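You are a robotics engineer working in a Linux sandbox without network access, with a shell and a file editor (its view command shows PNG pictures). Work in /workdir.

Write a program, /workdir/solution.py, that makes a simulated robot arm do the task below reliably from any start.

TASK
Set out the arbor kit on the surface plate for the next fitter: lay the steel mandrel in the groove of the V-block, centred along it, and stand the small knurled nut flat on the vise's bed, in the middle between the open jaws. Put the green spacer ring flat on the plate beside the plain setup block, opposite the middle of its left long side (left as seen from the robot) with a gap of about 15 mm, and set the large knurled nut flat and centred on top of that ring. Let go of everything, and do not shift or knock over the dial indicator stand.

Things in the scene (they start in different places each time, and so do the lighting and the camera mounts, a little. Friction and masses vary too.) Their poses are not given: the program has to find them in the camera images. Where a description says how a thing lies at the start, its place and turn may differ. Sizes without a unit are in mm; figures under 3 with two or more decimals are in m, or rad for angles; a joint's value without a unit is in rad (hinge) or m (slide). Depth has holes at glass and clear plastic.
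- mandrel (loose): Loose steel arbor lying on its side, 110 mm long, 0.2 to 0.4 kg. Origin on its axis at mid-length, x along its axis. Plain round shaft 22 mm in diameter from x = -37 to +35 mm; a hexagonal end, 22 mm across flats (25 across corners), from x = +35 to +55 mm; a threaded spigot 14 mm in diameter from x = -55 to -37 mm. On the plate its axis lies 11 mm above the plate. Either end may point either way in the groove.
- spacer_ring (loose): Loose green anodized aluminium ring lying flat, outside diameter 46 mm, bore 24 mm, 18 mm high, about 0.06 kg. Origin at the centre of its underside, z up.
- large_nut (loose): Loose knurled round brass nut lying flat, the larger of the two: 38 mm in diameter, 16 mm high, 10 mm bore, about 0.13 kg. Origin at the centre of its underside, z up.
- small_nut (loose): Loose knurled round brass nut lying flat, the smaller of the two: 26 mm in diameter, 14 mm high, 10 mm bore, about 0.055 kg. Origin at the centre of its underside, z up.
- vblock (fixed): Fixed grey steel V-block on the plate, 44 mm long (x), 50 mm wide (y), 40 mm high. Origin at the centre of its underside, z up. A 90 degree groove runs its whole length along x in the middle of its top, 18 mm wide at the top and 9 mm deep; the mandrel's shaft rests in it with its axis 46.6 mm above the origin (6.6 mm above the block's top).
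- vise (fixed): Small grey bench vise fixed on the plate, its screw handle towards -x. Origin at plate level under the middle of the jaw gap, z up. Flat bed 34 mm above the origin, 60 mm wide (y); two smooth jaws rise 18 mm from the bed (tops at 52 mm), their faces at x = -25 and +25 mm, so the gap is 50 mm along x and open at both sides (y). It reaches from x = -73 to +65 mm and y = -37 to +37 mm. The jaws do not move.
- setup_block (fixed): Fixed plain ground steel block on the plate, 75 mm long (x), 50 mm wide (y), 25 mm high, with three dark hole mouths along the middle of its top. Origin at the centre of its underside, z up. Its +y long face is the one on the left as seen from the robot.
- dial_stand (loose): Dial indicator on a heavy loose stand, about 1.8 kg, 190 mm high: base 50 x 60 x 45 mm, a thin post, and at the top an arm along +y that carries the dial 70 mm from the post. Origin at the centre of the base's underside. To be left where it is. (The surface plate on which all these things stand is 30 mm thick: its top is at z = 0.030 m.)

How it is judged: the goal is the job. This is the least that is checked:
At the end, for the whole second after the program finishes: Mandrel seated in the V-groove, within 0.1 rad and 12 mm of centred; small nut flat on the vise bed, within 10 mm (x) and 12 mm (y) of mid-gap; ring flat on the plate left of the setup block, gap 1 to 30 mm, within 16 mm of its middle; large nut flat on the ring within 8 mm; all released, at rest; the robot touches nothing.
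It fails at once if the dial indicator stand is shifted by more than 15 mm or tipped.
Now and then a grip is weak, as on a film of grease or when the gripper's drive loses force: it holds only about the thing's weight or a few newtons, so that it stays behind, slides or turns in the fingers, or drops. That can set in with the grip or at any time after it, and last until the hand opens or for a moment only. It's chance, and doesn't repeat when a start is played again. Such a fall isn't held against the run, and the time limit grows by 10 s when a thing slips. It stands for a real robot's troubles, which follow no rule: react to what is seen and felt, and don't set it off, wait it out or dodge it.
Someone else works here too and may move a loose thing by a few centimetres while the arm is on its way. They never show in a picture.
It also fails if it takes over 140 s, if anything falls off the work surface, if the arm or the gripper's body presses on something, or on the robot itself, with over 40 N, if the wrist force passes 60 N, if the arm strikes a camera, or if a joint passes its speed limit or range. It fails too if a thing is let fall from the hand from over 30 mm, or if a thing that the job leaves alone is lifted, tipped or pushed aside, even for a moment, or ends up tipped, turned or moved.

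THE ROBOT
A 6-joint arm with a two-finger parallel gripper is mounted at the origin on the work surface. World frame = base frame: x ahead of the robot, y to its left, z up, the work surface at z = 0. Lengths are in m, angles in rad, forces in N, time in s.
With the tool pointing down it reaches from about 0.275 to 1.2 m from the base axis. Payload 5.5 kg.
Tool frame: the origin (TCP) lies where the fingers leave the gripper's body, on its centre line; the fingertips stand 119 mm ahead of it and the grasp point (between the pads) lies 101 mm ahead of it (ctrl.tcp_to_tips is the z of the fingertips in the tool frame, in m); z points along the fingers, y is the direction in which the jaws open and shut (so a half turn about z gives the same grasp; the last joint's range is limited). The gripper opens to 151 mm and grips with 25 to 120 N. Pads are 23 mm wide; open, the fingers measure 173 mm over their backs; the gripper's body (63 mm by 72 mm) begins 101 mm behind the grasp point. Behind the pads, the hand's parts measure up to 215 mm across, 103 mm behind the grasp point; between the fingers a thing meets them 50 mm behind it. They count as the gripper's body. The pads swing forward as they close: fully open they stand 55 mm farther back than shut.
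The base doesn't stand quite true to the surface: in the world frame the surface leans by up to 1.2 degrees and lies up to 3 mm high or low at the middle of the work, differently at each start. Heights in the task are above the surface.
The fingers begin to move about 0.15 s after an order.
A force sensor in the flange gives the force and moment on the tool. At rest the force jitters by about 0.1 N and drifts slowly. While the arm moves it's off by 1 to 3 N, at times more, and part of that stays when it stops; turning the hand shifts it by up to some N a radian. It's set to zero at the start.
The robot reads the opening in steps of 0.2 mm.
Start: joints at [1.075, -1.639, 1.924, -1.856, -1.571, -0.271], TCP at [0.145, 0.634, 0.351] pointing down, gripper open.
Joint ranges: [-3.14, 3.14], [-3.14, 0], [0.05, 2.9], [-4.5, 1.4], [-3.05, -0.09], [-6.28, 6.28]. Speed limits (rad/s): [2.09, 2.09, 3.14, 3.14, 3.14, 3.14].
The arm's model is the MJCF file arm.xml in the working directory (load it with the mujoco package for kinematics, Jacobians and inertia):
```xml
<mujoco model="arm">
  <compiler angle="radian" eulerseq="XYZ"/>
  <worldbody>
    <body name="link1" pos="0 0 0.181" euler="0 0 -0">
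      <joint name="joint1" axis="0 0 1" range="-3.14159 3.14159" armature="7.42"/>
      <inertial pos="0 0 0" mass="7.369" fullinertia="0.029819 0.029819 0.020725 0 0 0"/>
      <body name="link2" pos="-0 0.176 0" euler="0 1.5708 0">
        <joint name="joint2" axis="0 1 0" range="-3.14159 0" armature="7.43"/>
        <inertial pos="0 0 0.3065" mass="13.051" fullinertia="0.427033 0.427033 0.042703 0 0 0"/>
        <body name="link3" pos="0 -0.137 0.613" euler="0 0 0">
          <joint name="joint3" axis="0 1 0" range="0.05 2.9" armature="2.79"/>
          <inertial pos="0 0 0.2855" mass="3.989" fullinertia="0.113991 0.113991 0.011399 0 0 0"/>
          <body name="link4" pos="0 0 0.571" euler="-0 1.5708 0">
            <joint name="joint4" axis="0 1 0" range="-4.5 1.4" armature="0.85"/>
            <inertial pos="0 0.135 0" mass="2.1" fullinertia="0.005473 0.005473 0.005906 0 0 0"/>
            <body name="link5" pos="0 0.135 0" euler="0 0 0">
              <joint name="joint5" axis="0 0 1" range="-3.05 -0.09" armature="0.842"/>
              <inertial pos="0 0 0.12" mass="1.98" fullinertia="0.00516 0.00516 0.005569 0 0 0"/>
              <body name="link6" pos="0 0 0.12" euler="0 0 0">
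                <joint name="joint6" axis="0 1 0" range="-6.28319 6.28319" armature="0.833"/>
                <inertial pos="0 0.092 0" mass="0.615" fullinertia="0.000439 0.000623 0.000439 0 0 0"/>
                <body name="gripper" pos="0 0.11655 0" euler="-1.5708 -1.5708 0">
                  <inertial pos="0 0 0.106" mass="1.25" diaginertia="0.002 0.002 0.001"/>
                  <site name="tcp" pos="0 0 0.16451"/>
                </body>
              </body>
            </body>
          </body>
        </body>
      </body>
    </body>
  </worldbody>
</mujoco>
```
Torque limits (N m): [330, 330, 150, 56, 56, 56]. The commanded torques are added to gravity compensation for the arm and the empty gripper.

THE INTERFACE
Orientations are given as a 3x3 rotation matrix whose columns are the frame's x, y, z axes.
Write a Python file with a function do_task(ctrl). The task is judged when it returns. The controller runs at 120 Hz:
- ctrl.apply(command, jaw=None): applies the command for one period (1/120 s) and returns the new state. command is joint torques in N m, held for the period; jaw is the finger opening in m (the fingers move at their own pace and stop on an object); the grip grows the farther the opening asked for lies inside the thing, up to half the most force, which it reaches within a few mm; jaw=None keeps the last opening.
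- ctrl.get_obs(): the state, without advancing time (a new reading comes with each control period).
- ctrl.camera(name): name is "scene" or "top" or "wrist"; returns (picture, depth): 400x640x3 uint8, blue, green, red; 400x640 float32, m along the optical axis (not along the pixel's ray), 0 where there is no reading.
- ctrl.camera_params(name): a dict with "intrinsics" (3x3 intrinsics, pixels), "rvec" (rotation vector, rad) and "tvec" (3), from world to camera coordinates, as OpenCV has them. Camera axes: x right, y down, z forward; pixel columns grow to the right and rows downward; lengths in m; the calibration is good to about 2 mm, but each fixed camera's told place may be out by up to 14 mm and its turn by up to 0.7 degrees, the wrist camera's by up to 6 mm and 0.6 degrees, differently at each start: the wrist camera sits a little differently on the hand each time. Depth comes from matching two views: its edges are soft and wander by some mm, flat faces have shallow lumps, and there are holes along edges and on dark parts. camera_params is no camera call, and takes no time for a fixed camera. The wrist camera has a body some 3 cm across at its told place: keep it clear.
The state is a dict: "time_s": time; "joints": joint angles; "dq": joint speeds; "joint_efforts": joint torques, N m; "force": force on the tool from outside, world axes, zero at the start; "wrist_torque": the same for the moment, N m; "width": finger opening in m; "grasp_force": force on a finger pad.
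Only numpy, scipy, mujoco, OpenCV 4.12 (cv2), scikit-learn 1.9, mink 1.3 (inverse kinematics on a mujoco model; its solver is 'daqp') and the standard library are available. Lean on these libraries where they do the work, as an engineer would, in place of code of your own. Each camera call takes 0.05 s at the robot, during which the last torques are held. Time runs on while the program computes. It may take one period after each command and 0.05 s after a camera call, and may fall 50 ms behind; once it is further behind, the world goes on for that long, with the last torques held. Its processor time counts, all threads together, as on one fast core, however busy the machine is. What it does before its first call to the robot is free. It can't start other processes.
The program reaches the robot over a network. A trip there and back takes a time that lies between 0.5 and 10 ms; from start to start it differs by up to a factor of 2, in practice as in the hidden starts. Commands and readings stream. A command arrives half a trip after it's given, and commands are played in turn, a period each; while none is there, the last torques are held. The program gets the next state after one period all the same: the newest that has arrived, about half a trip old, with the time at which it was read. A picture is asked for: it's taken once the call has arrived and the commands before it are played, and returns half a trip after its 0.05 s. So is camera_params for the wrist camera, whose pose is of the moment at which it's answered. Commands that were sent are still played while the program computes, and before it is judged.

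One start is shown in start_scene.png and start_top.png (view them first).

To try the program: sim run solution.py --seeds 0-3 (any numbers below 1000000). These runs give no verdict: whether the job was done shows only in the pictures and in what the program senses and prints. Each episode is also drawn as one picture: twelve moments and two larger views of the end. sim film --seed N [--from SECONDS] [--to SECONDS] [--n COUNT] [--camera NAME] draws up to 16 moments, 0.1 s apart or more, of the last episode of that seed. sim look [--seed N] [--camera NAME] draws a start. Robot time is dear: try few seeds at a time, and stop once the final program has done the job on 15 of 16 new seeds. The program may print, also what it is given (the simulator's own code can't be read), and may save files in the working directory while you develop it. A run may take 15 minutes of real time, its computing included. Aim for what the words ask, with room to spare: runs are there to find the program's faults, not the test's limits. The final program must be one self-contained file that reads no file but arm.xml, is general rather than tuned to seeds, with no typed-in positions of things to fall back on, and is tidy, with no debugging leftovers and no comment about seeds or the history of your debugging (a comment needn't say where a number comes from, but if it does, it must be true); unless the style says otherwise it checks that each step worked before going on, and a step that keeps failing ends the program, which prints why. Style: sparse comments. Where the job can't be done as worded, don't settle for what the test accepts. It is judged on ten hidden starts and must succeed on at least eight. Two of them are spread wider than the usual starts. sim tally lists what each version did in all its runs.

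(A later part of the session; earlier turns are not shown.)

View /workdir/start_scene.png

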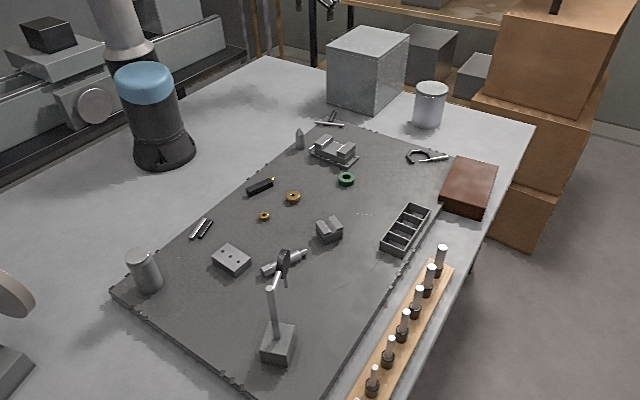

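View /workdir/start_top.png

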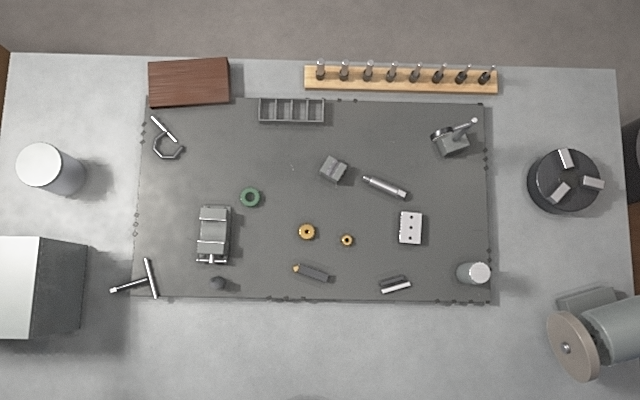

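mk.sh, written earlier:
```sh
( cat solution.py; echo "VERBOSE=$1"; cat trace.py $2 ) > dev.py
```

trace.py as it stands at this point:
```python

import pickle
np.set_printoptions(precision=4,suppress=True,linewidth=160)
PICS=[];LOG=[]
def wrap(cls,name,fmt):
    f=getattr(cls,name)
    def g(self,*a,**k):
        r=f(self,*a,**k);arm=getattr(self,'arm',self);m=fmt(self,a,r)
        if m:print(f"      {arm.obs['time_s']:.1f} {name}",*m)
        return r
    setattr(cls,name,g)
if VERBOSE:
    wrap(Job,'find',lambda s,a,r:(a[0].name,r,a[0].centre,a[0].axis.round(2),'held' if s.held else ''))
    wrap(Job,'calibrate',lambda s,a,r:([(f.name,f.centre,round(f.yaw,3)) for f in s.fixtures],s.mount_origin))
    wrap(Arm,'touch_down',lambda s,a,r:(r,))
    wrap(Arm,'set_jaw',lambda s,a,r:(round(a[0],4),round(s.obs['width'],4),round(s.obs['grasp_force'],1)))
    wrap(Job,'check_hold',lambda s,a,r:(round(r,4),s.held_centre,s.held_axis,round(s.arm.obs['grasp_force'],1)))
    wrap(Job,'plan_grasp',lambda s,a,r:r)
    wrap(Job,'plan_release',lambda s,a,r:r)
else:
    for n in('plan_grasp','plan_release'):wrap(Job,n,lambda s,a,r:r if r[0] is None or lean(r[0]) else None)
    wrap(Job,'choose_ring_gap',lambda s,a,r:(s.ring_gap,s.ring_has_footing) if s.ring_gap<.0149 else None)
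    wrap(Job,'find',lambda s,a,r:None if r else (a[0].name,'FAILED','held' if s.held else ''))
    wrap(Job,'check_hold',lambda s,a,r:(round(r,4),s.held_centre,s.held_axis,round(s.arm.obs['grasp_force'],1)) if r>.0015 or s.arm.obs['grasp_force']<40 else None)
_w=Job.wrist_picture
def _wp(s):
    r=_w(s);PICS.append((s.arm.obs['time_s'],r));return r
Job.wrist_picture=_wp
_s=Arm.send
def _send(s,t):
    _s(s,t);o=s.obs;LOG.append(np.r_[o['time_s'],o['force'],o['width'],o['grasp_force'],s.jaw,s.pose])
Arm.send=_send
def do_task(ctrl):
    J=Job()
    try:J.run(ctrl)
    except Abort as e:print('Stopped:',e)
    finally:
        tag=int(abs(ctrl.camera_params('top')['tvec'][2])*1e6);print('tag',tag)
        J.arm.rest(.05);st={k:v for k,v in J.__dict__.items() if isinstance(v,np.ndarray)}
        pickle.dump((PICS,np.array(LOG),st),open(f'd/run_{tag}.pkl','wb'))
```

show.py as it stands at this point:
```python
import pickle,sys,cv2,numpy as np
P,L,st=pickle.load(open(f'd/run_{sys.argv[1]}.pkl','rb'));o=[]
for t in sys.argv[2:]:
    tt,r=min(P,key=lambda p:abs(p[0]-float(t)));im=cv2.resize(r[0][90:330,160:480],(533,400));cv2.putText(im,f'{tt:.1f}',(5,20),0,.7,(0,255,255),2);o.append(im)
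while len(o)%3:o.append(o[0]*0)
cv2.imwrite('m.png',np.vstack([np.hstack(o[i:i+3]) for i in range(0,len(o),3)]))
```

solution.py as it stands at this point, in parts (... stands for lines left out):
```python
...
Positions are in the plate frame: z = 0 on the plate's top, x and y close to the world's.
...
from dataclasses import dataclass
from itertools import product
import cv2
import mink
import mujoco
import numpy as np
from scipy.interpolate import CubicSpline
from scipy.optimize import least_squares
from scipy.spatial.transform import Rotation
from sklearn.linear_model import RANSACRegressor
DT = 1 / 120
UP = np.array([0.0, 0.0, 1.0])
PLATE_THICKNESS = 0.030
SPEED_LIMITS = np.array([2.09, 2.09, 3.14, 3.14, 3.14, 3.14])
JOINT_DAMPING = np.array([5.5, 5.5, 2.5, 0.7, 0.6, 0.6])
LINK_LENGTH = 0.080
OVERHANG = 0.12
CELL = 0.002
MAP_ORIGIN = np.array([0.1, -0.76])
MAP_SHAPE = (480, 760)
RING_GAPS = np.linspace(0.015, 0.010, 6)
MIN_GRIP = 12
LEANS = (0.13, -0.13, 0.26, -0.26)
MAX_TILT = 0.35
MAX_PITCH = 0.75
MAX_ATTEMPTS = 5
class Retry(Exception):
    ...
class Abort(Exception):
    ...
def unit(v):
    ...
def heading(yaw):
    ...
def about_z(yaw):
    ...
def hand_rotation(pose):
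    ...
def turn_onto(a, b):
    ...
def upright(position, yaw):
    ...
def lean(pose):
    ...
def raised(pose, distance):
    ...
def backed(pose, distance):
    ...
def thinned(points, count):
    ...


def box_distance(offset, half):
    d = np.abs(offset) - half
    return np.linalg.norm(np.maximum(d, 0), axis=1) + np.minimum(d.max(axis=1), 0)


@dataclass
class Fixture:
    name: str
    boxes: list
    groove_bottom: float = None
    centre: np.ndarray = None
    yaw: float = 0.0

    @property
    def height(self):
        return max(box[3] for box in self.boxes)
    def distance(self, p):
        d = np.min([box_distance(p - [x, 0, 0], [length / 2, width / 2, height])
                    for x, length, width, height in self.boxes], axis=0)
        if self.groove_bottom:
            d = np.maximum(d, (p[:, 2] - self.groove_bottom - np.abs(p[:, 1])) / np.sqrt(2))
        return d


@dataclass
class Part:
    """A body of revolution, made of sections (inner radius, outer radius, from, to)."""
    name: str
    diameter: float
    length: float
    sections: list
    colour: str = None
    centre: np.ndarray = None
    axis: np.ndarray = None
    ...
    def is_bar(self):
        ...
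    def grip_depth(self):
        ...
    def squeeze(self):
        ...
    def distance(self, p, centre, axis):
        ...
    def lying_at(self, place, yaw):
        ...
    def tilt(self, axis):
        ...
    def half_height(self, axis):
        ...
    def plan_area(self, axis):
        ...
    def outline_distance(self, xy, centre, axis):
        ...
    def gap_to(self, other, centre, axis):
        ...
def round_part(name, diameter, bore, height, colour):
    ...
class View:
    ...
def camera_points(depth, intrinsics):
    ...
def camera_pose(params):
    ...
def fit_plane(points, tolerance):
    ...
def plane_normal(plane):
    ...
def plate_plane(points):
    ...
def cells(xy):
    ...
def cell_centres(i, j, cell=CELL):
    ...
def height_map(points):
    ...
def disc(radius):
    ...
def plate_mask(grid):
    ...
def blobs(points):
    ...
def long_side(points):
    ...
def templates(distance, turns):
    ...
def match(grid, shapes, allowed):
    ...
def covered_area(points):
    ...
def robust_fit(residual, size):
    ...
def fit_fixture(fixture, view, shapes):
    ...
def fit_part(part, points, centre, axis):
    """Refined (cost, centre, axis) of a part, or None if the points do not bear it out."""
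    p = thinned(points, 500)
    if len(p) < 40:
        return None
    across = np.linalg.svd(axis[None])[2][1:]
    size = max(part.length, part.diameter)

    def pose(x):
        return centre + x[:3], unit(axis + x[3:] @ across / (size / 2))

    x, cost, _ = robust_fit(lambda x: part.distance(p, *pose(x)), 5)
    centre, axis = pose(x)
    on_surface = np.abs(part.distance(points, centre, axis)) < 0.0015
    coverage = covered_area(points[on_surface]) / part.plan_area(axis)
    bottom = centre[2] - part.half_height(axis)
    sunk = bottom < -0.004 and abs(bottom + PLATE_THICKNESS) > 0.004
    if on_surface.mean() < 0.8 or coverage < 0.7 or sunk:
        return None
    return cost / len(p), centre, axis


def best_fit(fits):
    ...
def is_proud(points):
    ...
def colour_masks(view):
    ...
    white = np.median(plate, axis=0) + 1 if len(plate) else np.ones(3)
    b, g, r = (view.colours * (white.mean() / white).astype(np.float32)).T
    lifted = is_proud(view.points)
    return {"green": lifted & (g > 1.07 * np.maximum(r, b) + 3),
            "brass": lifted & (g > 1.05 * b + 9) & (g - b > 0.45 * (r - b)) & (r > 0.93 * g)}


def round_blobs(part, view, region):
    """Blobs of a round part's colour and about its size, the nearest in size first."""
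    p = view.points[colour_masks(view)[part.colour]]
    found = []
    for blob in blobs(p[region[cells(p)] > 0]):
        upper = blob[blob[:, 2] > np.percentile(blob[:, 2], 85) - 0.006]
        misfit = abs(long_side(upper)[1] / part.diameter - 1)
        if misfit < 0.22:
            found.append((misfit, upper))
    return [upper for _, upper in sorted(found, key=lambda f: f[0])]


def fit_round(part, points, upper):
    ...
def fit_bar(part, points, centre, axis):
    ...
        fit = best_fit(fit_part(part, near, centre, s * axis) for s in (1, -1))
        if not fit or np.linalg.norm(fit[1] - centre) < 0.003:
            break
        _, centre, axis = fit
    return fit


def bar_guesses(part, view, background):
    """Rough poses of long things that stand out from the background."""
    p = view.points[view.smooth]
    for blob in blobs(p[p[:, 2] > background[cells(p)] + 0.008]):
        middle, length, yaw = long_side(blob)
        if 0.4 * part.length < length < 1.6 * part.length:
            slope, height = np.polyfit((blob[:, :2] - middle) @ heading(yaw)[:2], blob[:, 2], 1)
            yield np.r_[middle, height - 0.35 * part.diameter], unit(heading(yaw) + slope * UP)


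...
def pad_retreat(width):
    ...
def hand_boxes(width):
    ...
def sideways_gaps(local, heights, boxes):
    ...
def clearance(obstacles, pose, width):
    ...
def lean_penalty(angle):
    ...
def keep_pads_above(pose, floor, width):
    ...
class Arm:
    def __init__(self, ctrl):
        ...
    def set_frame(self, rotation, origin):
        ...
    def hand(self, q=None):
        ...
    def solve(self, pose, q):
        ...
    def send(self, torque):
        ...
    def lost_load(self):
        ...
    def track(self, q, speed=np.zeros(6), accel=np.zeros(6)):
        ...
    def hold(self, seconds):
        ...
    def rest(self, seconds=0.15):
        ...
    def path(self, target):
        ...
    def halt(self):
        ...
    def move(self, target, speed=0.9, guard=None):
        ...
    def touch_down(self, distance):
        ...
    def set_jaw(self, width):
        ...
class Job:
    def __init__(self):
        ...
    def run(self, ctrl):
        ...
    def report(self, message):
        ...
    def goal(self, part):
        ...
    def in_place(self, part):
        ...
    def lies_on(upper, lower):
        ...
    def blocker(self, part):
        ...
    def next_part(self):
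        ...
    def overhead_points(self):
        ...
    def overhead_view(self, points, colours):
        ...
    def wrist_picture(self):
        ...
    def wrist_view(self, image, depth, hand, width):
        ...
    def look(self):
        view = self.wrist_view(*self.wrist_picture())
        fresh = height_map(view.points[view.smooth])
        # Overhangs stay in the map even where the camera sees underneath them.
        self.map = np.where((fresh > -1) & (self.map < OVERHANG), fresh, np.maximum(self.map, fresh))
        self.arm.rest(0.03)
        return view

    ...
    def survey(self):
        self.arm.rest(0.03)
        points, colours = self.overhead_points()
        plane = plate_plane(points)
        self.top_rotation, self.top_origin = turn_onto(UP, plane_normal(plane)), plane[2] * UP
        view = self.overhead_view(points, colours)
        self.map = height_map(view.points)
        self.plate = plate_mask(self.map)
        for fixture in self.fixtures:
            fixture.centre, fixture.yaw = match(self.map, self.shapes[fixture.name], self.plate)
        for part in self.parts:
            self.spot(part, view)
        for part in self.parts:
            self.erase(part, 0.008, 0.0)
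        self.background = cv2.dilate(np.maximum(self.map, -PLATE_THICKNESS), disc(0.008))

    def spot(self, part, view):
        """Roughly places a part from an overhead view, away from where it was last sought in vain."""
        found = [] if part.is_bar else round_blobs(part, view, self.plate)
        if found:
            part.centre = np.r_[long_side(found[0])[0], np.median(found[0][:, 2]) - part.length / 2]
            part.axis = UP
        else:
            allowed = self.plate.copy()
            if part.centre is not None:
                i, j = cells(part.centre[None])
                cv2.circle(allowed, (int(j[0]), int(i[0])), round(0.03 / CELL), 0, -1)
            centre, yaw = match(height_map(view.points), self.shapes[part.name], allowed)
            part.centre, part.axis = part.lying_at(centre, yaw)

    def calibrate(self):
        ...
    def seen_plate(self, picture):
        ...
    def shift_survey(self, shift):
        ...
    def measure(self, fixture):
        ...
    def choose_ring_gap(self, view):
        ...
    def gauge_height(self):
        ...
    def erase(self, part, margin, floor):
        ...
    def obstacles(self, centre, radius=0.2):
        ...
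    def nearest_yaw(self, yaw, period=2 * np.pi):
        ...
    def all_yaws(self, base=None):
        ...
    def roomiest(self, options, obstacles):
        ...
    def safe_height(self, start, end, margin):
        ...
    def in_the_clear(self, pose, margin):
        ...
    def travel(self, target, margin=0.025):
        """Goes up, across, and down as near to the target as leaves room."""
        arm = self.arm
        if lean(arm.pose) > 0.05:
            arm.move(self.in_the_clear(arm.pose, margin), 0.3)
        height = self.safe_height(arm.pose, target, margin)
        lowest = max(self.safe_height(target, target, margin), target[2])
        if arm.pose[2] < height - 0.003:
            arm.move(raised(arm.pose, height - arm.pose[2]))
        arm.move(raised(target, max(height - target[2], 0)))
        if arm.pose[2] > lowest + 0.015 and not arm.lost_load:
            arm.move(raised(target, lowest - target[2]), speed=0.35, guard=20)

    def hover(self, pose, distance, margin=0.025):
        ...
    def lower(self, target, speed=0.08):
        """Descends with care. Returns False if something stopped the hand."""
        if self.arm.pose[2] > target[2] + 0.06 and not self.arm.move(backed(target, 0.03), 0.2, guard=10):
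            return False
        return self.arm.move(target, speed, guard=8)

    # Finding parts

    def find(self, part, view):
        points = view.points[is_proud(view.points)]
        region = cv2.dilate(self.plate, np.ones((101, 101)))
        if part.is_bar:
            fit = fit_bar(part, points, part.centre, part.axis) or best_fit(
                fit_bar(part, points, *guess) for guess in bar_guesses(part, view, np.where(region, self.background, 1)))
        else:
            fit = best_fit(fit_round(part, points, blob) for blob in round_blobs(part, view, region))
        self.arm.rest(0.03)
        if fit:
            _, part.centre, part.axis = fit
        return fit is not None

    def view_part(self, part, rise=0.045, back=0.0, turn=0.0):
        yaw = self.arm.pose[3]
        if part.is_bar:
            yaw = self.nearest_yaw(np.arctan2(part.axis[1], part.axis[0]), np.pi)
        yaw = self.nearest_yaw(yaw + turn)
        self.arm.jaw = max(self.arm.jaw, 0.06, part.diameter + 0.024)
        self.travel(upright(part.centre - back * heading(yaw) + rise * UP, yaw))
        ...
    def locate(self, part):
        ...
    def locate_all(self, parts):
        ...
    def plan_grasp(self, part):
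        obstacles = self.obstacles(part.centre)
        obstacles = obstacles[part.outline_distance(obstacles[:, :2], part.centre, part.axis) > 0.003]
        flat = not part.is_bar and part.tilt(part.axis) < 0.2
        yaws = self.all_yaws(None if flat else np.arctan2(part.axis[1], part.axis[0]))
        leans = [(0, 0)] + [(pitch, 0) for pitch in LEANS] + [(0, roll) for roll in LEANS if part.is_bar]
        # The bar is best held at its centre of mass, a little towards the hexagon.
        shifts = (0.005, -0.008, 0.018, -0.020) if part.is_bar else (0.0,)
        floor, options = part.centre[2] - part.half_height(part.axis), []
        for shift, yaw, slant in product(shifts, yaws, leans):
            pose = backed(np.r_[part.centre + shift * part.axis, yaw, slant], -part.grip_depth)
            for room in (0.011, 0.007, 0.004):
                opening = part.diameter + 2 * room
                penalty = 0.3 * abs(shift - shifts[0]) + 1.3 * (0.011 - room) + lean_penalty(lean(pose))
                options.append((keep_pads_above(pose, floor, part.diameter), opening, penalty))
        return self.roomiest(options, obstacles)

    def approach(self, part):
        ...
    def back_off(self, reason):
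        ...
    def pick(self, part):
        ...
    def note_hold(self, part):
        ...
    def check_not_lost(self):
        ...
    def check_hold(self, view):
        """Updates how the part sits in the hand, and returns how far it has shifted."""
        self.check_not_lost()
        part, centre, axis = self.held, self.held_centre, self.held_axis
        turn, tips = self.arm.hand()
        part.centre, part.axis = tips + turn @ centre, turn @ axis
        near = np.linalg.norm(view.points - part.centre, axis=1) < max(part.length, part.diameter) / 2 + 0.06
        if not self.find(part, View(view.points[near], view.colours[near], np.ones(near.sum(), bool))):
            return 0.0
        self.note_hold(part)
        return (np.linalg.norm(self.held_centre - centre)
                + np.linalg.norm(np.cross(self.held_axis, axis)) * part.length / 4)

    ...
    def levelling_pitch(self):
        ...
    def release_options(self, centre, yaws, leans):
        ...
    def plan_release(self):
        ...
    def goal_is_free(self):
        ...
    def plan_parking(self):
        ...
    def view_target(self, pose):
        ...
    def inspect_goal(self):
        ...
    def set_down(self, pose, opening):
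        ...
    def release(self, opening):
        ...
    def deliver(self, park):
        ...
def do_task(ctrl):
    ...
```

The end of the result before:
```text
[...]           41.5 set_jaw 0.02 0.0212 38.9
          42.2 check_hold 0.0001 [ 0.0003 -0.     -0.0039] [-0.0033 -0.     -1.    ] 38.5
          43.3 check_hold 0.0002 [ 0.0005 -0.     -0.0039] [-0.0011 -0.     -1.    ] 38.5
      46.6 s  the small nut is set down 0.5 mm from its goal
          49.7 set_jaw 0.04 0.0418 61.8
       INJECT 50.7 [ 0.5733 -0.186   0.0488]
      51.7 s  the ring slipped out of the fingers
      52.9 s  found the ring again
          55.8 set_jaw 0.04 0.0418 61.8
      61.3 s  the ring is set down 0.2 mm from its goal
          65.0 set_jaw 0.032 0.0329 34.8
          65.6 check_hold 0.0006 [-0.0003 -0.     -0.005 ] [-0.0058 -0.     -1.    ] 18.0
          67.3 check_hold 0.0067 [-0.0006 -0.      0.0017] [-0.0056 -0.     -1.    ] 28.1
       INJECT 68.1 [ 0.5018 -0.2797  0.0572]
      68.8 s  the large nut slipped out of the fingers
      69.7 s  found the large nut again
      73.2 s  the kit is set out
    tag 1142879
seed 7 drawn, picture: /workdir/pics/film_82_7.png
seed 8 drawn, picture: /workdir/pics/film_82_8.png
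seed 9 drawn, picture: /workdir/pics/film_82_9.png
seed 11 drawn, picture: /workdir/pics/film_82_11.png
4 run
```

```bash
cd /workdir; python show.py 1146145 22.1 24.2 26.1 29.4 33 36.3; cp m.png a.png; python show.py 1107112 44.5 45.4 47.6; python -c "
import cv2,numpy as np
cv2.imwrite('m.png',np.vstack([cv2.imread(f) for f in('a.png','m.png')]))"
```

View /workdir/m.png

View /workdir/pics/film_82_7.png

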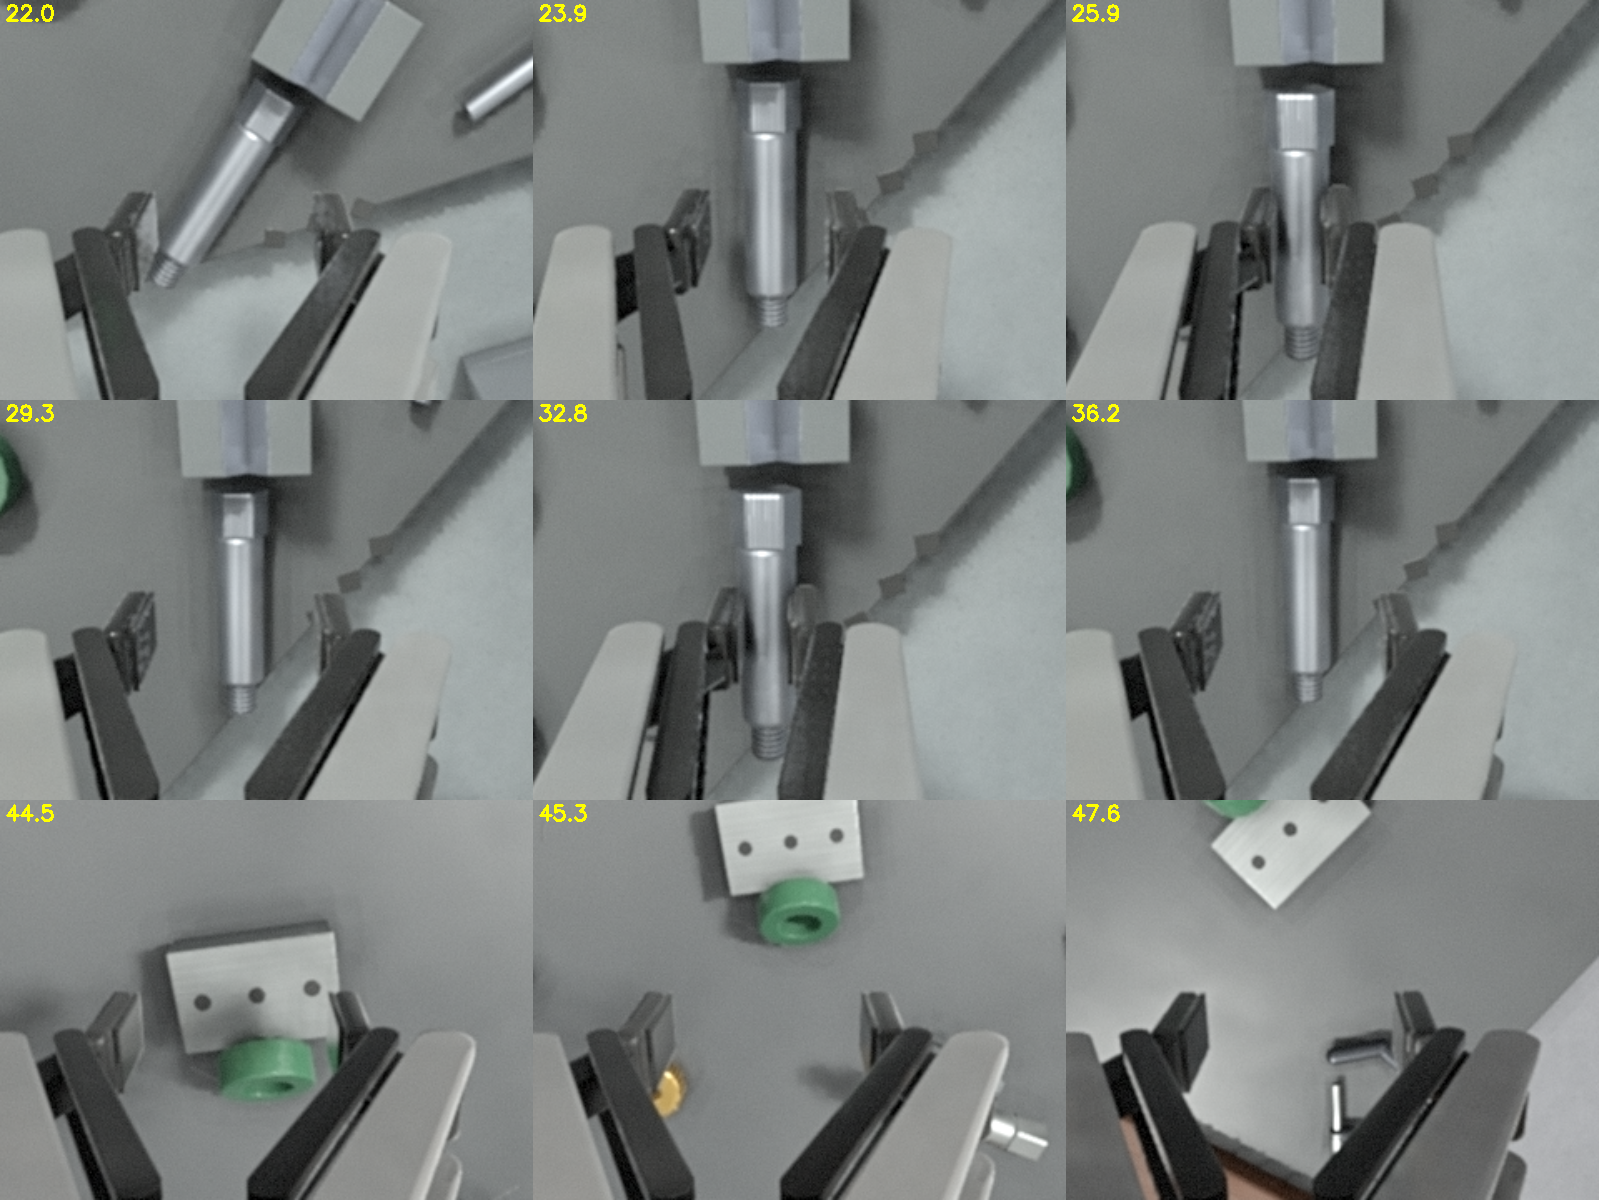

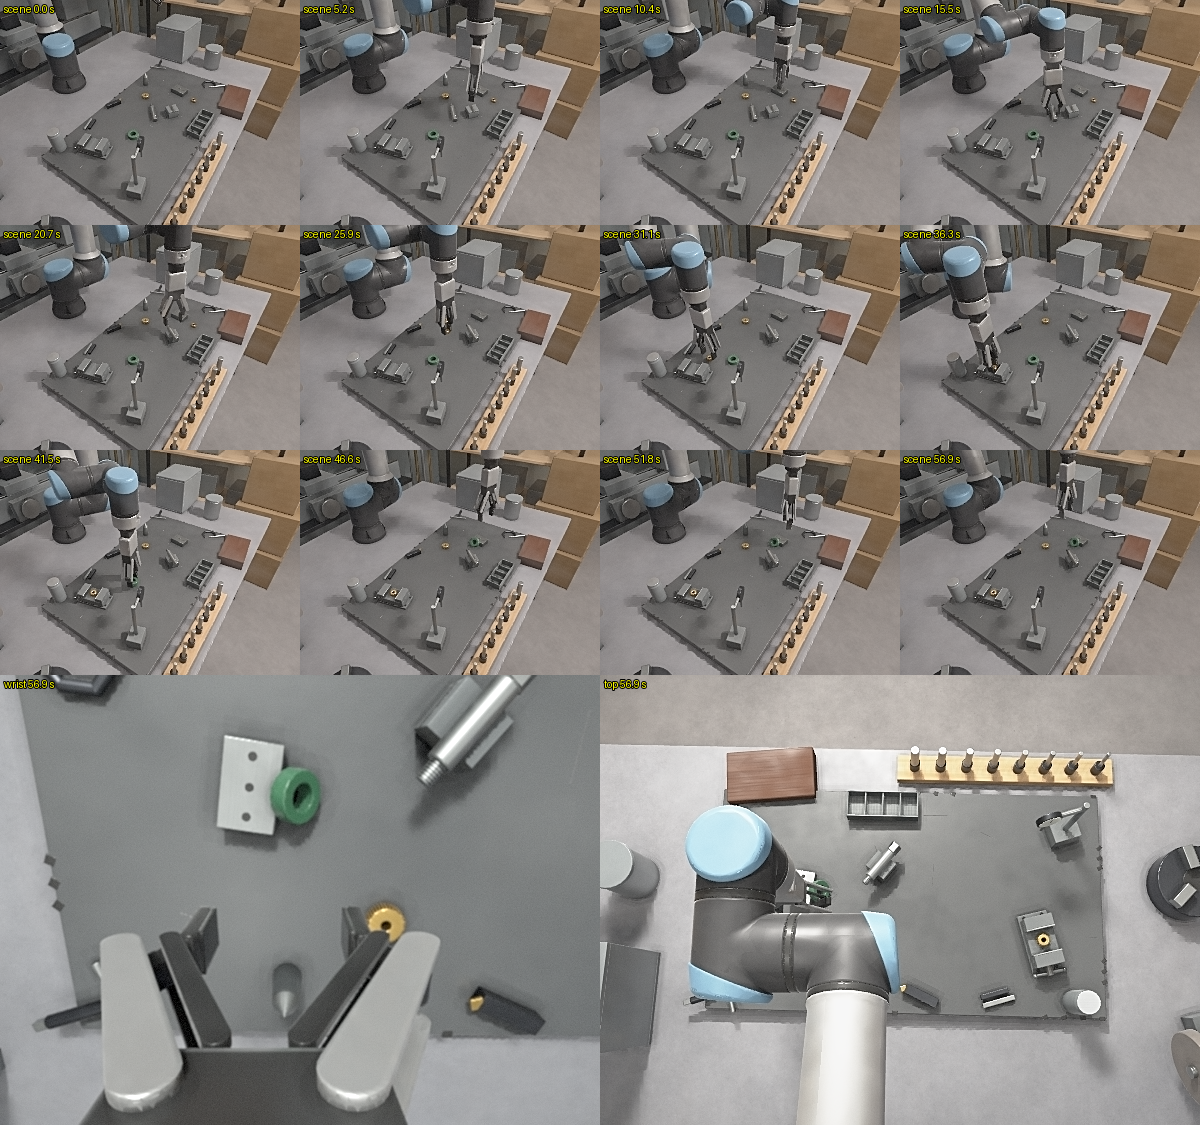

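```bash
cd /workdir; python - <<'E'
s=open('solution.py').read()
def rep(a,b,n=1):
    global s
    assert s.count(a)==n,(a,s.count(a))
    s=s.replace(a,b)
def between(a,b,new):
    global s
    i=s.index(a);j=s.index(b,i);s=s[:i]+new+s[j:]
between("def round_blobs","def bar_guesses",'''def upper_face(blob):
    return blob[blob[:, 2] > np.percentile(blob[:, 2], 85) - 0.006]


def round_blobs(part, view, region):
    """Blobs of a round part's colour and about its size, the nearest in size first."""
    p = view.points[colour_masks(view)[part.colour]]
    found = [(abs(long_side(upper_face(blob))[1] / part.diameter - 1), blob)
             for blob in blobs(p[region[cells(p)] > 0]) if 0.8 < long_side(blob)[1] / part.diameter < 1.7]
    return [blob for _, blob in sorted(found, key=lambda f: f[0])]


def fit_flat(part, points, blob):
    # Glare bleaches patches of the face, so all points within the outline are used.
    face = upper_face(blob)
    middle, top = long_side(face)[0], np.percentile(face[:, 2], 80)
    inside = ((np.linalg.norm(points[:, :2] - middle, axis=1) < part.diameter / 2 + 0.002)
              & (np.abs(points[:, 2] - top) < 0.6 * part.length))
    fit = fit_part(part, points[inside], np.r_[middle, top - part.length / 2], UP)
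    return fit if fit and part.tilt(fit[2]) < 0.15 else None


def fit_tilted(part, blob):
    """Fits a round part that leans on something or stands on its rim."""
    sample, middle, top = thinned(blob, 100), long_side(blob)[0], np.percentile(blob[:, 2], 97)
    starts = []
    for yaw, tilt in product(np.arange(12) * np.pi / 6, (0.4, 0.8, 1.2, np.pi / 2)):
        axis = np.sin(tilt) * heading(yaw) + np.cos(tilt) * UP
        centre = np.r_[middle, top - part.half_height(axis)]
        starts.append((np.abs(part.distance(sample, centre, axis)).mean(), centre, axis))
    return best_fit(fit_part(part, blob, *start[1:]) for start in sorted(starts, key=lambda s: s[0])[:4])


def fit_bar(part, points, centre, axis, ways=(1, -1)):
    """Fits the bar, either way round, to the points on the upper side of a rough pose."""
    for _ in range(2):
        offset = points - centre
        along = offset @ axis
        radial = offset - along[:, None] * axis
        near = points[(np.abs(along) < part.length / 2 + 0.012) & (radial[:, 2] > 0.001)
                      & (np.linalg.norm(radial, axis=1) < part.diameter / 2 + 0.005)]
        fit = best_fit(fit_part(part, near, centre, way * axis) for way in ways)
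        if not fit or np.linalg.norm(fit[1] - centre) < 0.003:
            break
        _, centre, axis = fit
    return fit


''')
rep('''        if found:
            part.centre = np.r_[long_side(found[0])[0], np.median(found[0][:, 2]) - part.length / 2]
            part.axis = UP
''','''        if found and abs(long_side(face := upper_face(found[0]))[1] / part.diameter - 1) < 0.22:
            part.centre, part.axis = np.r_[long_side(face)[0], np.median(face[:, 2]) - part.length / 2], UP
''')
between("    def find(self","        self.arm.rest(0.03)\n        if fit:",'''    def find(self, part, view):
        """Updates a part's pose from a wrist view. Returns whether it was seen."""
        points = view.points[is_proud(view.points)]
        region = cv2.dilate(self.plate, np.ones((101, 101)))
        if part.is_bar:
            for fixture in self.fixtures:
                points = fixture.without(points)
            fit = fit_bar(part, points, part.centre, part.axis, (1,) if part is self.held else (1, -1))
            guesses = bar_guesses(part, view, np.where(region, self.background, 1))
            fit = fit or best_fit(fit_bar(part, points, *guess) for guess in guesses)
        else:
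            found = round_blobs(part, view, region)[:3]
            fit = (best_fit(fit_flat(part, points, blob) for blob in found)
                   or best_fit(fit_tilted(part, blob) for blob in found))
''')
rep('''        return d


@dataclass
class Part''','''        return d

    def without(self, points):
        """The points that are not on this fixture."""
        near = np.flatnonzero(np.abs(points - self.centre).max(axis=1) < 0.08)
        local = (points[near] - self.centre) @ about_z(self.yaw)
        return np.delete(points, near[self.distance(local) < 0.002], axis=0)


@dataclass
class Part''')
between('        """Updates how the part sits','    # Placing','''        """Updates how the part sits in the hand, and returns how far it has slid towards the tips."""
        self.check_not_lost()
        part, before = self.held, self.held_centre
        turn, tips = self.arm.hand()
        part.centre, part.axis = tips + turn @ self.held_centre, turn @ self.held_axis
        near = np.linalg.norm(view.points - part.centre, axis=1) < max(part.length, part.diameter) / 2 + 0.06
        nearby = View(view.points[near], view.colours[near], view.smooth[near])
        if self.find(part, nearby) and abs((part.centre - tips) @ turn[:, 1]) < 0.004:
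            self.note_hold(part)
        return self.held_centre[2] - before[2]

''')
rep("        arm.move(raised(target, max(height - target[2], 0)))\n","        arm.move(raised(target, max(height - target[2], 0)), 0.5 if self.held else 0.9)\n")
open('solution.py','w').write(s)
t=open('trace.py').read()
t=t.replace("pickle.dump((PICS,np.array(LOG),st)","st['fixtures']=[(f.centre,f.yaw) for f in J.fixtures];pickle.dump((PICS[-28:],np.array(LOG),st)")
t=t.replace("if r>.0015 or s.arm.obs['grasp_force']<40","if abs(r)>.0015 or s.arm.obs['grasp_force']<25")
open('trace.py','w').write(t)
E
cat > t_r.py <<'E'
import pickle,sys,time,numpy as np
src=open('solution.py').read().replace("    if on_surface.mean() < 0.8","    print('        ',centre.round(4),axis.round(2),on_surface.mean().round(2),round(coverage,2),round(bottom,4))\n    if on_surface.mean() < 0.8")
import types;S=types.ModuleType('S');sys.modules['S']=S;exec(src,S.__dict__)
class A:
    def rest(s,*a):pass
J=S.Job();J.arm=A();P,L,st=pickle.load(open(f'd/run_{sys.argv[1]}.pkl','rb'));fx=st.pop('fixtures',None);J.__dict__.update(st)
for i,f in enumerate(J.fixtures):f.centre,f.yaw=fx[i] if fx else (np.array([9.,9,0]),0)
part=getattr(J,sys.argv[2]);part.centre=np.array([9.,9,0]);part.axis=S.heading(0)
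for t in sys.argv[3:]:
    tt,r=min(P,key=lambda p:abs(p[0]-float(t)));v=J.wrist_view(*r);t0=time.time();print(tt,J.find(part,v),part.centre,part.axis,time.time()-t0)
E
python t_r.py 1107112 ring 44.5 45.4 47.6 52.1 55.5;python t_r.py 1107112 small_nut 44.5 45.4 47.6 52.1 55.5; python t_r.py 1107112 large_nut 35 37.7  45.4  52.1 
```

```text
         [0.5898 0.2005 0.0303] [-0.09 -0.71  0.7 ] 0.6 0.42 0.0076
         [0.5889 0.1924 0.022 ] [-0.1  -0.72  0.69] 0.95 1.04 -0.0009
         [0.5889 0.1924 0.022 ] [-0.1  -0.72  0.69] 0.95 1.04 -0.0009
         [0.5889 0.1924 0.022 ] [-0.1  -0.72  0.69] 0.95 1.04 -0.0009
         [0.5889 0.1924 0.022 ] [-0.1  -0.72  0.69] 0.95 1.04 -0.0009
44.45 True [0.58893987 0.19235457 0.02197387] [-0.10111068 -0.71714259  0.68955285] 0.10487890243530273
         [0.5897 0.2002 0.0306] [-0.08 -0.73  0.68] 0.59 0.42 0.0076
         [0.5886 0.1924 0.0221] [-0.09 -0.73  0.68] 0.93 1.15 -0.0009
         [0.5886 0.1924 0.0221] [-0.09 -0.73  0.68] 0.93 1.15 -0.0009
         [0.5886 0.1924 0.0221] [-0.09 -0.73  0.68] 0.93 1.15 -0.0009
         [0.5886 0.1924 0.0221] [-0.09 -0.73  0.68] 0.93 1.15 -0.0009
45.3333 True [0.58856115 0.19235274 0.02207939] [-0.08799664 -0.72655195  0.68145348] 0.05942559242248535
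         [0.5903 0.1997 0.0303] [-0.1  -0.75  0.65] 0.62 0.44 0.007
         [0.589  0.1917 0.022 ] [-0.09 -0.72  0.69] 0.95 1.17 -0.0009
         [0.589  0.1917 0.022 ] [-0.09 -0.72  0.69] 0.95 1.17 -0.0009
         [0.589  0.1917 0.022 ] [-0.09 -0.72  0.69] 0.95 1.17 -0.0009
         [0.589  0.1917 0.022 ] [-0.09 -0.72  0.69] 0.95 1.17 -0.0009
47.575 True [0.58895036 0.19165344 0.02196923] [-0.09357489 -0.71568951  0.69212156] 0.07358336448669434
         [0.59   0.1995 0.0304] [-0.1  -0.73  0.67] 0.62 0.43 0.0073
         [0.5887 0.1916 0.0221] [-0.1  -0.72  0.69] 0.95 1.19 -0.0008
         [0.5887 0.1916 0.0221] [-0.1  -0.72  0.69] 0.95 1.19 -0.0008
         [0.5887 0.1916 0.0221] [-0.1  -0.72  0.69] 0.95 1.19 -0.0008
         [0.5887 0.1916 0.0221] [-0.1  -0.72  0.69] 0.95 1.19 -0.0008
52.0583 True [0.58873899 0.19155359 0.02207364] [-0.09541957 -0.7208234   0.68651928] 0.10001587867736816
         [0.5888 0.2006 0.0303] [-0.09 -0.75  0.66] 0.59 0.41 0.0071
         [0.5887 0.1928 0.0221] [-0.09 -0.72  0.69] 0.93 1.16 -0.0008
         [0.5887 0.1928 0.0221] [-0.09 -0.72  0.69] 0.93 1.16 -0.0008
         [0.5887 0.1928 0.0221] [-0.09 -0.72  0.69] 0.93 1.16 -0.0008
         [0.5887 0.1928 0.0221] [-0.09 -0.72  0.69] 0.93 1.16 -0.0008
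55.3917 True [0.58874084 0.19279811 0.02209769] [-0.09331851 -0.71998441  0.6876875 ] 0.09927749633789062
44.45 False [9. 9. 0.] [1. 0. 0.] 0.015002727508544922
45.3333 False [9. 9. 0.] [1. 0. 0.] 0.019738197326660156
47.575 False [9. 9. 0.] [1. 0. 0.] 0.010017156600952148
52.0583 False [9. 9. 0.] [1. 0. 0.] 0.00903630256652832
         [0.3852 0.0013 0.0129] [0.02 0.02 1.  ] 0.76 0.65 0.0056
         [ 0.3781 -0.0012  0.0133] [0.03 0.02 1.  ] 0.78 0.38 0.0058
         [ 0.3781 -0.0012  0.0133] [0.03 0.02 1.  ] 0.79 0.39 0.0058
         [ 0.3781 -0.0012  0.0133] [0.03 0.02 1.  ] 0.78 0.38 0.0058
         [ 0.3844 -0.0008  0.0071] [-0.49  0.87 -0.07] 0.81 0.51 -0.0064
55.3917 False [9. 9. 0.] [1. 0. 0.] 0.051194190979003906
         [ 0.4375 -0.3027  0.0777] [0.02 0.01 1.  ] 0.83 0.37 0.0692
         [ 0.4302 -0.3045  0.0779] [0.01 0.01 1.  ] 0.73 0.41 0.0697
         [ 0.4302 -0.3045  0.0779] [0.01 0.01 1.  ] 0.73 0.41 0.0697
         [ 0.4303 -0.3046  0.0779] [0.   0.01 1.  ] 0.73 0.41 0.0697
         [ 0.4303 -0.3047  0.0779] [0.01 0.01 1.  ] 0.73 0.4 0.0697
34.3333 False [9. 9. 0.] [1. 0. 0.] 0.07411623001098633
         [ 0.4908 -0.2884  0.0396] [0.03 0.01 1.  ] 0.72 0.44 0.0309
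         [ 0.4917 -0.2886  0.0301] [-0.49  0.87  0.  ] 0.6 0.9 0.0111
         [ 0.4917 -0.2886  0.0301] [ 0.49 -0.87 -0.  ] 0.6 0.9 0.0111
         [ 0.4923 -0.289   0.0302] [ 0.77 -0.64 -0.01] 0.59 0.85 0.0111
         [ 0.4923 -0.289   0.0302] [-0.77  0.64  0.01] 0.59 0.85 0.0111
37.6333 False [9. 9. 0.] [1. 0. 0.] 0.049384355545043945
         [0.4815 0.1057 0.0076] [0.01 0.   1.  ] 0.68 0.26 -0.0006
         [0.4812 0.1037 0.0124] [ 0.01 -0.47  0.88] 0.55 0.25 -0.0036
         [0.4785 0.0966 0.0115] [-0.98 -0.19 -0.09] 0.62 0.4 -0.0081
         [0.481  0.103  0.0128] [-0.04 -0.5   0.87] 0.52 0.24 -0.0037
         [0.4841 0.1021 0.0113] [-0.7   0.72 -0.05] 0.51 0.41 -0.0081
45.3333 False [9. 9. 0.] [1. 0. 0.] 0.06268477439880371
         [ 0.8837  0.0257 -0.0207] [0.18 0.02 0.98] 0.68 0.2 -0.0319
         [ 0.8836  0.0265 -0.0213] [ 0.23 -0.14  0.96] 0.57 0.19 -0.0341
         [ 0.8836  0.0266 -0.0213] [ 0.24 -0.14  0.96] 0.57 0.19 -0.0342
         [ 0.8836  0.0266 -0.0213] [ 0.23 -0.14  0.96] 0.57 0.19 -0.0341
         [ 0.8848  0.0225 -0.0174] [-0.    0.99  0.12] 0.78 0.29 -0.0372
52.0583 False [9. 9. 0.] [1. 0. 0.] 0.06056022644042969
```

```bash
cd /workdir; python - <<'E'
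s=open('solution.py').read()
s=s.replace("if part.is_bar else (0.0,)\n","if part.is_bar else (0.0,) if flat else (0.0, 0.008, -0.008)\n")
open('solution.py','w').write(s)
E
cat > edge.py <<'E'

DONE={}
_d=Job.deliver
def _d2(s,park):
    p=s.held
    if p.is_bar or p.name in DONE or p is s.ring:return _d(s,park)
    DONE[p.name]=1
    s.levelling_pitch=lambda:1.3
    pose,o=s.plan_parking();s.set_down(pose,o);del s.levelling_pitch
    print('   STOOD',p.name,p.centre,p.axis)
Job.deliver=_d2
E
sh mk.sh 0 edge.py; sim run dev.py --seeds 13; sh mk.sh 0 inj.py;  sim run dev.py --seeds 7,8,14,15,16 | grep -v set_jaw
```

```text
seed 13: stopped at 35.06 s: the arm or the gripper's body pressed on something with over 40 N (35.06 s, 1.31 s of it while the program computed)
  peaks (forces smoothed over 0.04 s; joint_speed as a share of its limit): {'wrist_N': 41.46, 'joint_speed': 0.75}; upsets: ['mandrel was moved 32 mm at 3.3 s']
  printed:
      25.2 s  the mandrel is set down 0.4 mm from its goal
seed 13 drawn, picture: /workdir/pics/film_83_13.png
1 run
seed 7: ran (127.37 s, 2.29 s of it while the program computed)
  peaks (forces smoothed over 0.04 s; joint_speed as a share of its limit): {'wrist_N': 21.63, 'joint_speed': 0.75}
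  printed:
       INJECT 18.1 [0.6363 0.0661 0.0715]
      19.8 s  the mandrel slipped out of the fingers
          odd pose mandrel [0.6956 0.0193 0.0272] [ 0.7361 -0.5984 -0.3162]
      21.3 s  found the mandrel again
          odd pose mandrel [0.6956 0.0188 0.0271] [ 0.7388 -0.5959 -0.3149]
          25.1 plan_release [ 0.6524  0.0536  0.0418 -0.655   0.3234  0.    ] 0.036
          26.3 plan_release [ 0.6522  0.0538  0.042  -0.655   0.3245  0.    ] 0.036
      30.7 s  the mandrel is set down 1.0 mm from its goal
       INJECT 36.6 [ 0.4657 -0.2465  0.0807]
      37.4 s  the small nut slipped out of the fingers
          38.7 find small nut FAILED 
          odd pose small nut [ 0.3789 -0.2844  0.011 ] [-0.845   0.5336 -0.0362]
      39.9 s  found the small nut again
          odd pose small nut [ 0.3792 -0.2841  0.0109] [-0.8427  0.5377 -0.0269]
          40.5 plan_grasp [ 0.3734 -0.2804  0.0063 -0.5679  0.26    0.    ] 0.048
          44.9 find small nut FAILED held
          49.4 check_hold 0.0037 [0.0051 0.     0.0014] [-0.2633  0.     -0.9647] 25.8
      52.4 s  the small nut is put aside for now
          61.8 find small nut FAILED held
      65.1 s  the small nut is set down 0.7 mm from its goal
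       INJECT 69.8 [ 0.5796 -0.1048  0.0801]
      71.5 s  the ring slipped out of the fingers
      73.2 s  found the ring again
      77.1 s  the ring slipped out of the fingers
      78.2 s  found the ring again
      87.5 s  the ring is set down 0.2 mm from its goal
       INJECT 92.2 [0.5289 0.2027 0.0496]
      93.0 s  the large nut slipped out of the fingers
          odd pose large nut [0.5922 0.3499 0.0168] [0.4313 0.9022 0.001 ]
      94.2 s  found the large nut again
          odd pose large nut [0.5921 0.35   0.0168] [ 0.4451  0.8955 -0.006 ]
     107.9 s  the large nut is put aside for now
          118.8 find large nut FAILED held
     121.9 s  the large nut is set down 0.4 mm from its goal
     126.0 s  the kit is set out
    tag 1107112
seed 8: ran (96.88 s, 1.59 s of it while the program computed)
  peaks (forces smoothed over 0.04 s; joint_speed as a share of its limit): {'wrist_N': 14.03, 'joint_speed': 0.75}; upsets: ['mandrel was moved 16 mm at 8.5 s']
  printed:
       INJECT 18.7 [ 0.6477 -0.2318  0.1371]
      21.4 s  the mandrel slipped out of the fingers
      24.0 s  found the mandrel again
          35.3 check_hold 0.0035 [-0.0195 -0.     -0.0015] [-0.9974  0.      0.0714] 63.7
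          35.3 plan_release [ 0.4829  0.3535  0.0437  0.6857 -0.0715  0.    ] 0.036
      38.8 s  the mandrel is set down 0.4 mm from its goal
       INJECT 44.6 [0.5725 0.0203 0.0747]
          45.0 find small nut FAILED held
          45.0 check_hold 0.0 [ 0.0001  0.     -0.004 ] [ 0.0035  0.     -1.    ] 0.0
      45.4 s  the small nut slipped out of the fingers
          46.6 find small nut FAILED 
      47.4 s  found the small nut again
          52.1 find small nut FAILED held
      55.5 s  the small nut is set down 0.5 mm from its goal
       INJECT 60.0 [0.5653 0.2527 0.0755]
      62.3 s  the ring slipped out of the fingers
      64.6 s  found the ring again
          68.2 check_hold 0.0015 [-0.0001  0.     -0.004 ] [ 0.0066 -0.     -1.    ] 24.8
          71.2 check_hold 0.0002 [ 0.      0.     -0.0039] [ 0.0023  0.     -1.    ] 24.8
      74.7 s  the ring is set down 0.3 mm from its goal
       INJECT 79.3 [0.4152 0.0723 0.0488]
      81.0 s  the large nut slipped out of the fingers
      82.8 s  found the large nut again
          88.7 find large nut FAILED held
      91.8 s  the large nut is set down 0.2 mm from its goal
      95.5 s  the kit is set out
    tag 1146145
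seed 14: ran (66.53 s, 1.48 s of it while the program computed)
  peaks (forces smoothed over 0.04 s; joint_speed as a share of its limit): {'wrist_N': 14.85, 'joint_speed': 0.75}
  printed:
       INJECT 21.2 [ 0.4896 -0.1916  0.0466]
      22.9 s  the mandrel is set down 0.8 mm from its goal
       INJECT 28.1 [0.6575 0.1545 0.0754]
      28.8 s  the small nut slipped out of the fingers
      30.0 s  found the small nut again
      38.0 s  the small nut is set down 0.6 mm from its goal
       INJECT 43.5 [0.5625 0.2268 0.0757]
      44.7 s  the ring slipped out of the fingers
      46.0 s  found the ring again
      53.9 s  the ring is set down 0.4 mm from its goal
       INJECT 59.7 [0.4931 0.3677 0.0511]
      61.6 s  the large nut is set down 0.5 mm from its goal
      65.1 s  the kit is set out
    tag 1144777
seed 15: ran (102.05 s, 1.53 s of it while the program computed)
  peaks (forces smoothed over 0.04 s; joint_speed as a share of its limit): {'wrist_N': 12.58, 'joint_speed': 0.75}
  printed:
       INJECT 16.3 [ 0.5189 -0.1527  0.0661]
      18.6 s  the mandrel slipped out of the fingers
      20.9 s  found the mandrel again
      30.2 s  the mandrel is set down 0.4 mm from its goal
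       INJECT 34.7 [0.5806 0.1544 0.0756]
      35.9 s  the small nut slipped out of the fingers
      37.2 s  found the small nut again
      46.1 s  the small nut is set down 0.6 mm from its goal
       INJECT 51.6 [ 0.5481 -0.1809  0.0757]
      52.5 s  the ring slipped out of the fingers
      53.6 s  found the ring again
      61.0 s  the ring is set down 0.2 mm from its goal
       INJECT 66.0 [ 0.4964 -0.1     0.0465]
      66.6 s  the large nut slipped out of the fingers
      67.8 s  found the large nut again
          71.8 find large nut FAILED held
      75.7 s  the large nut is put aside for now
      89.2 s  the ring is set down 0.2 mm from its goal
          94.1 find large nut FAILED held
      97.3 s  the large nut is set down 0.4 mm from its goal
     100.7 s  the kit is set out
    tag 1145467
seed 16: ran (111.62 s, 2.23 s of it while the program computed)
  peaks (forces smoothed over 0.04 s; joint_speed as a share of its limit): {'wrist_N': 13.65, 'joint_speed': 0.75}; upsets: ['mandrel was moved 20 mm at 3.1 s']
  printed:
       INJECT 19.4 [ 0.6028 -0.0155  0.0716]
          19.6 check_hold -0.0001 [ 0.0055 -0.     -0.0052] [-1.     -0.      0.0017] 0.0
      20.0 s  the mandrel slipped out of the fingers
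          odd pose mandrel [ 0.6002 -0.0079  0.0297] [-0.9256  0.1081 -0.3627]
      21.4 s  found the mandrel again
          odd pose mandrel [ 0.5998 -0.0079  0.0297] [-0.9258  0.1072 -0.3624]
          25.3 find mandrel FAILED held
          25.3 check_hold 0.0 [ 0.0044  0.     -0.0071] [-0.9326 -0.      0.3608] 0.9
          odd pose mandrel [ 0.6002 -0.0074  0.0297] [-0.9248  0.1143 -0.3629]
      26.9 s  the mandrel was not firm in the fingers
          odd pose mandrel [ 0.6    -0.0074  0.0297] [-0.9253  0.112  -0.3623]
      36.5 s  the mandrel is put aside for now
      48.3 s  the mandrel is set down 0.7 mm from its goal
       INJECT 53.7 [ 0.5076 -0.3521  0.0748]
          54.1 find small nut FAILED held
          54.1 check_hold 0.0 [ 0.0004 -0.     -0.0041] [-0.0115 -0.     -0.9999] 0.0
      54.5 s  the small nut slipped out of the fingers
      55.9 s  found the small nut again
          57.0 plan_grasp [ 0.4275 -0.3787  0.0025 -0.5016 -0.26    0.    ] 0.048
          61.5 plan_release [ 0.559  -0.3389  0.0374 -2.8578 -0.2615  0.    ] 0.04
          65.1 plan_release [ 0.559  -0.3389  0.0377 -2.8578 -0.256   0.    ] 0.04
      69.1 s  the small nut is set down 0.6 mm from its goal
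       INJECT 74.9 [0.5575 0.4342 0.0482]
          75.5 check_hold 0.0436 [-0.018   0.      0.0379] [ 0.845   0.     -0.5348] 0.0
      77.0 s  the ring slipped out of the fingers
          78.7 find ring FAILED 
          odd pose ring [ 0.5663  0.4912 -0.0211] [-0.0012  0.0045  1.    ]
      79.6 s  found the ring again
          odd pose ring [ 0.5667  0.4912 -0.021 ] [0.0026 0.0029 1.    ]
          83.5 find ring FAILED held
      87.8 s  the ring is set down 0.4 mm from its goal
       INJECT 93.2 [0.4266 0.0056 0.0485]
      95.0 s  the large nut slipped out of the fingers
      96.9 s  found the large nut again
     106.1 s  the large nut is set down 0.6 mm from its goal
     110.3 s  the kit is set out
    tag 1140274
seed 7 drawn, picture: /workdir/pics/film_88_7.png
seed 8 drawn, picture: /workdir/pics/film_88_8.png
seed 14 drawn, picture: /workdir/pics/film_88_14.png
seed 15 drawn, picture: /workdir/pics/film_88_15.png
seed 16 drawn, picture: /workdir/pics/film_88_16.png
5 run
```

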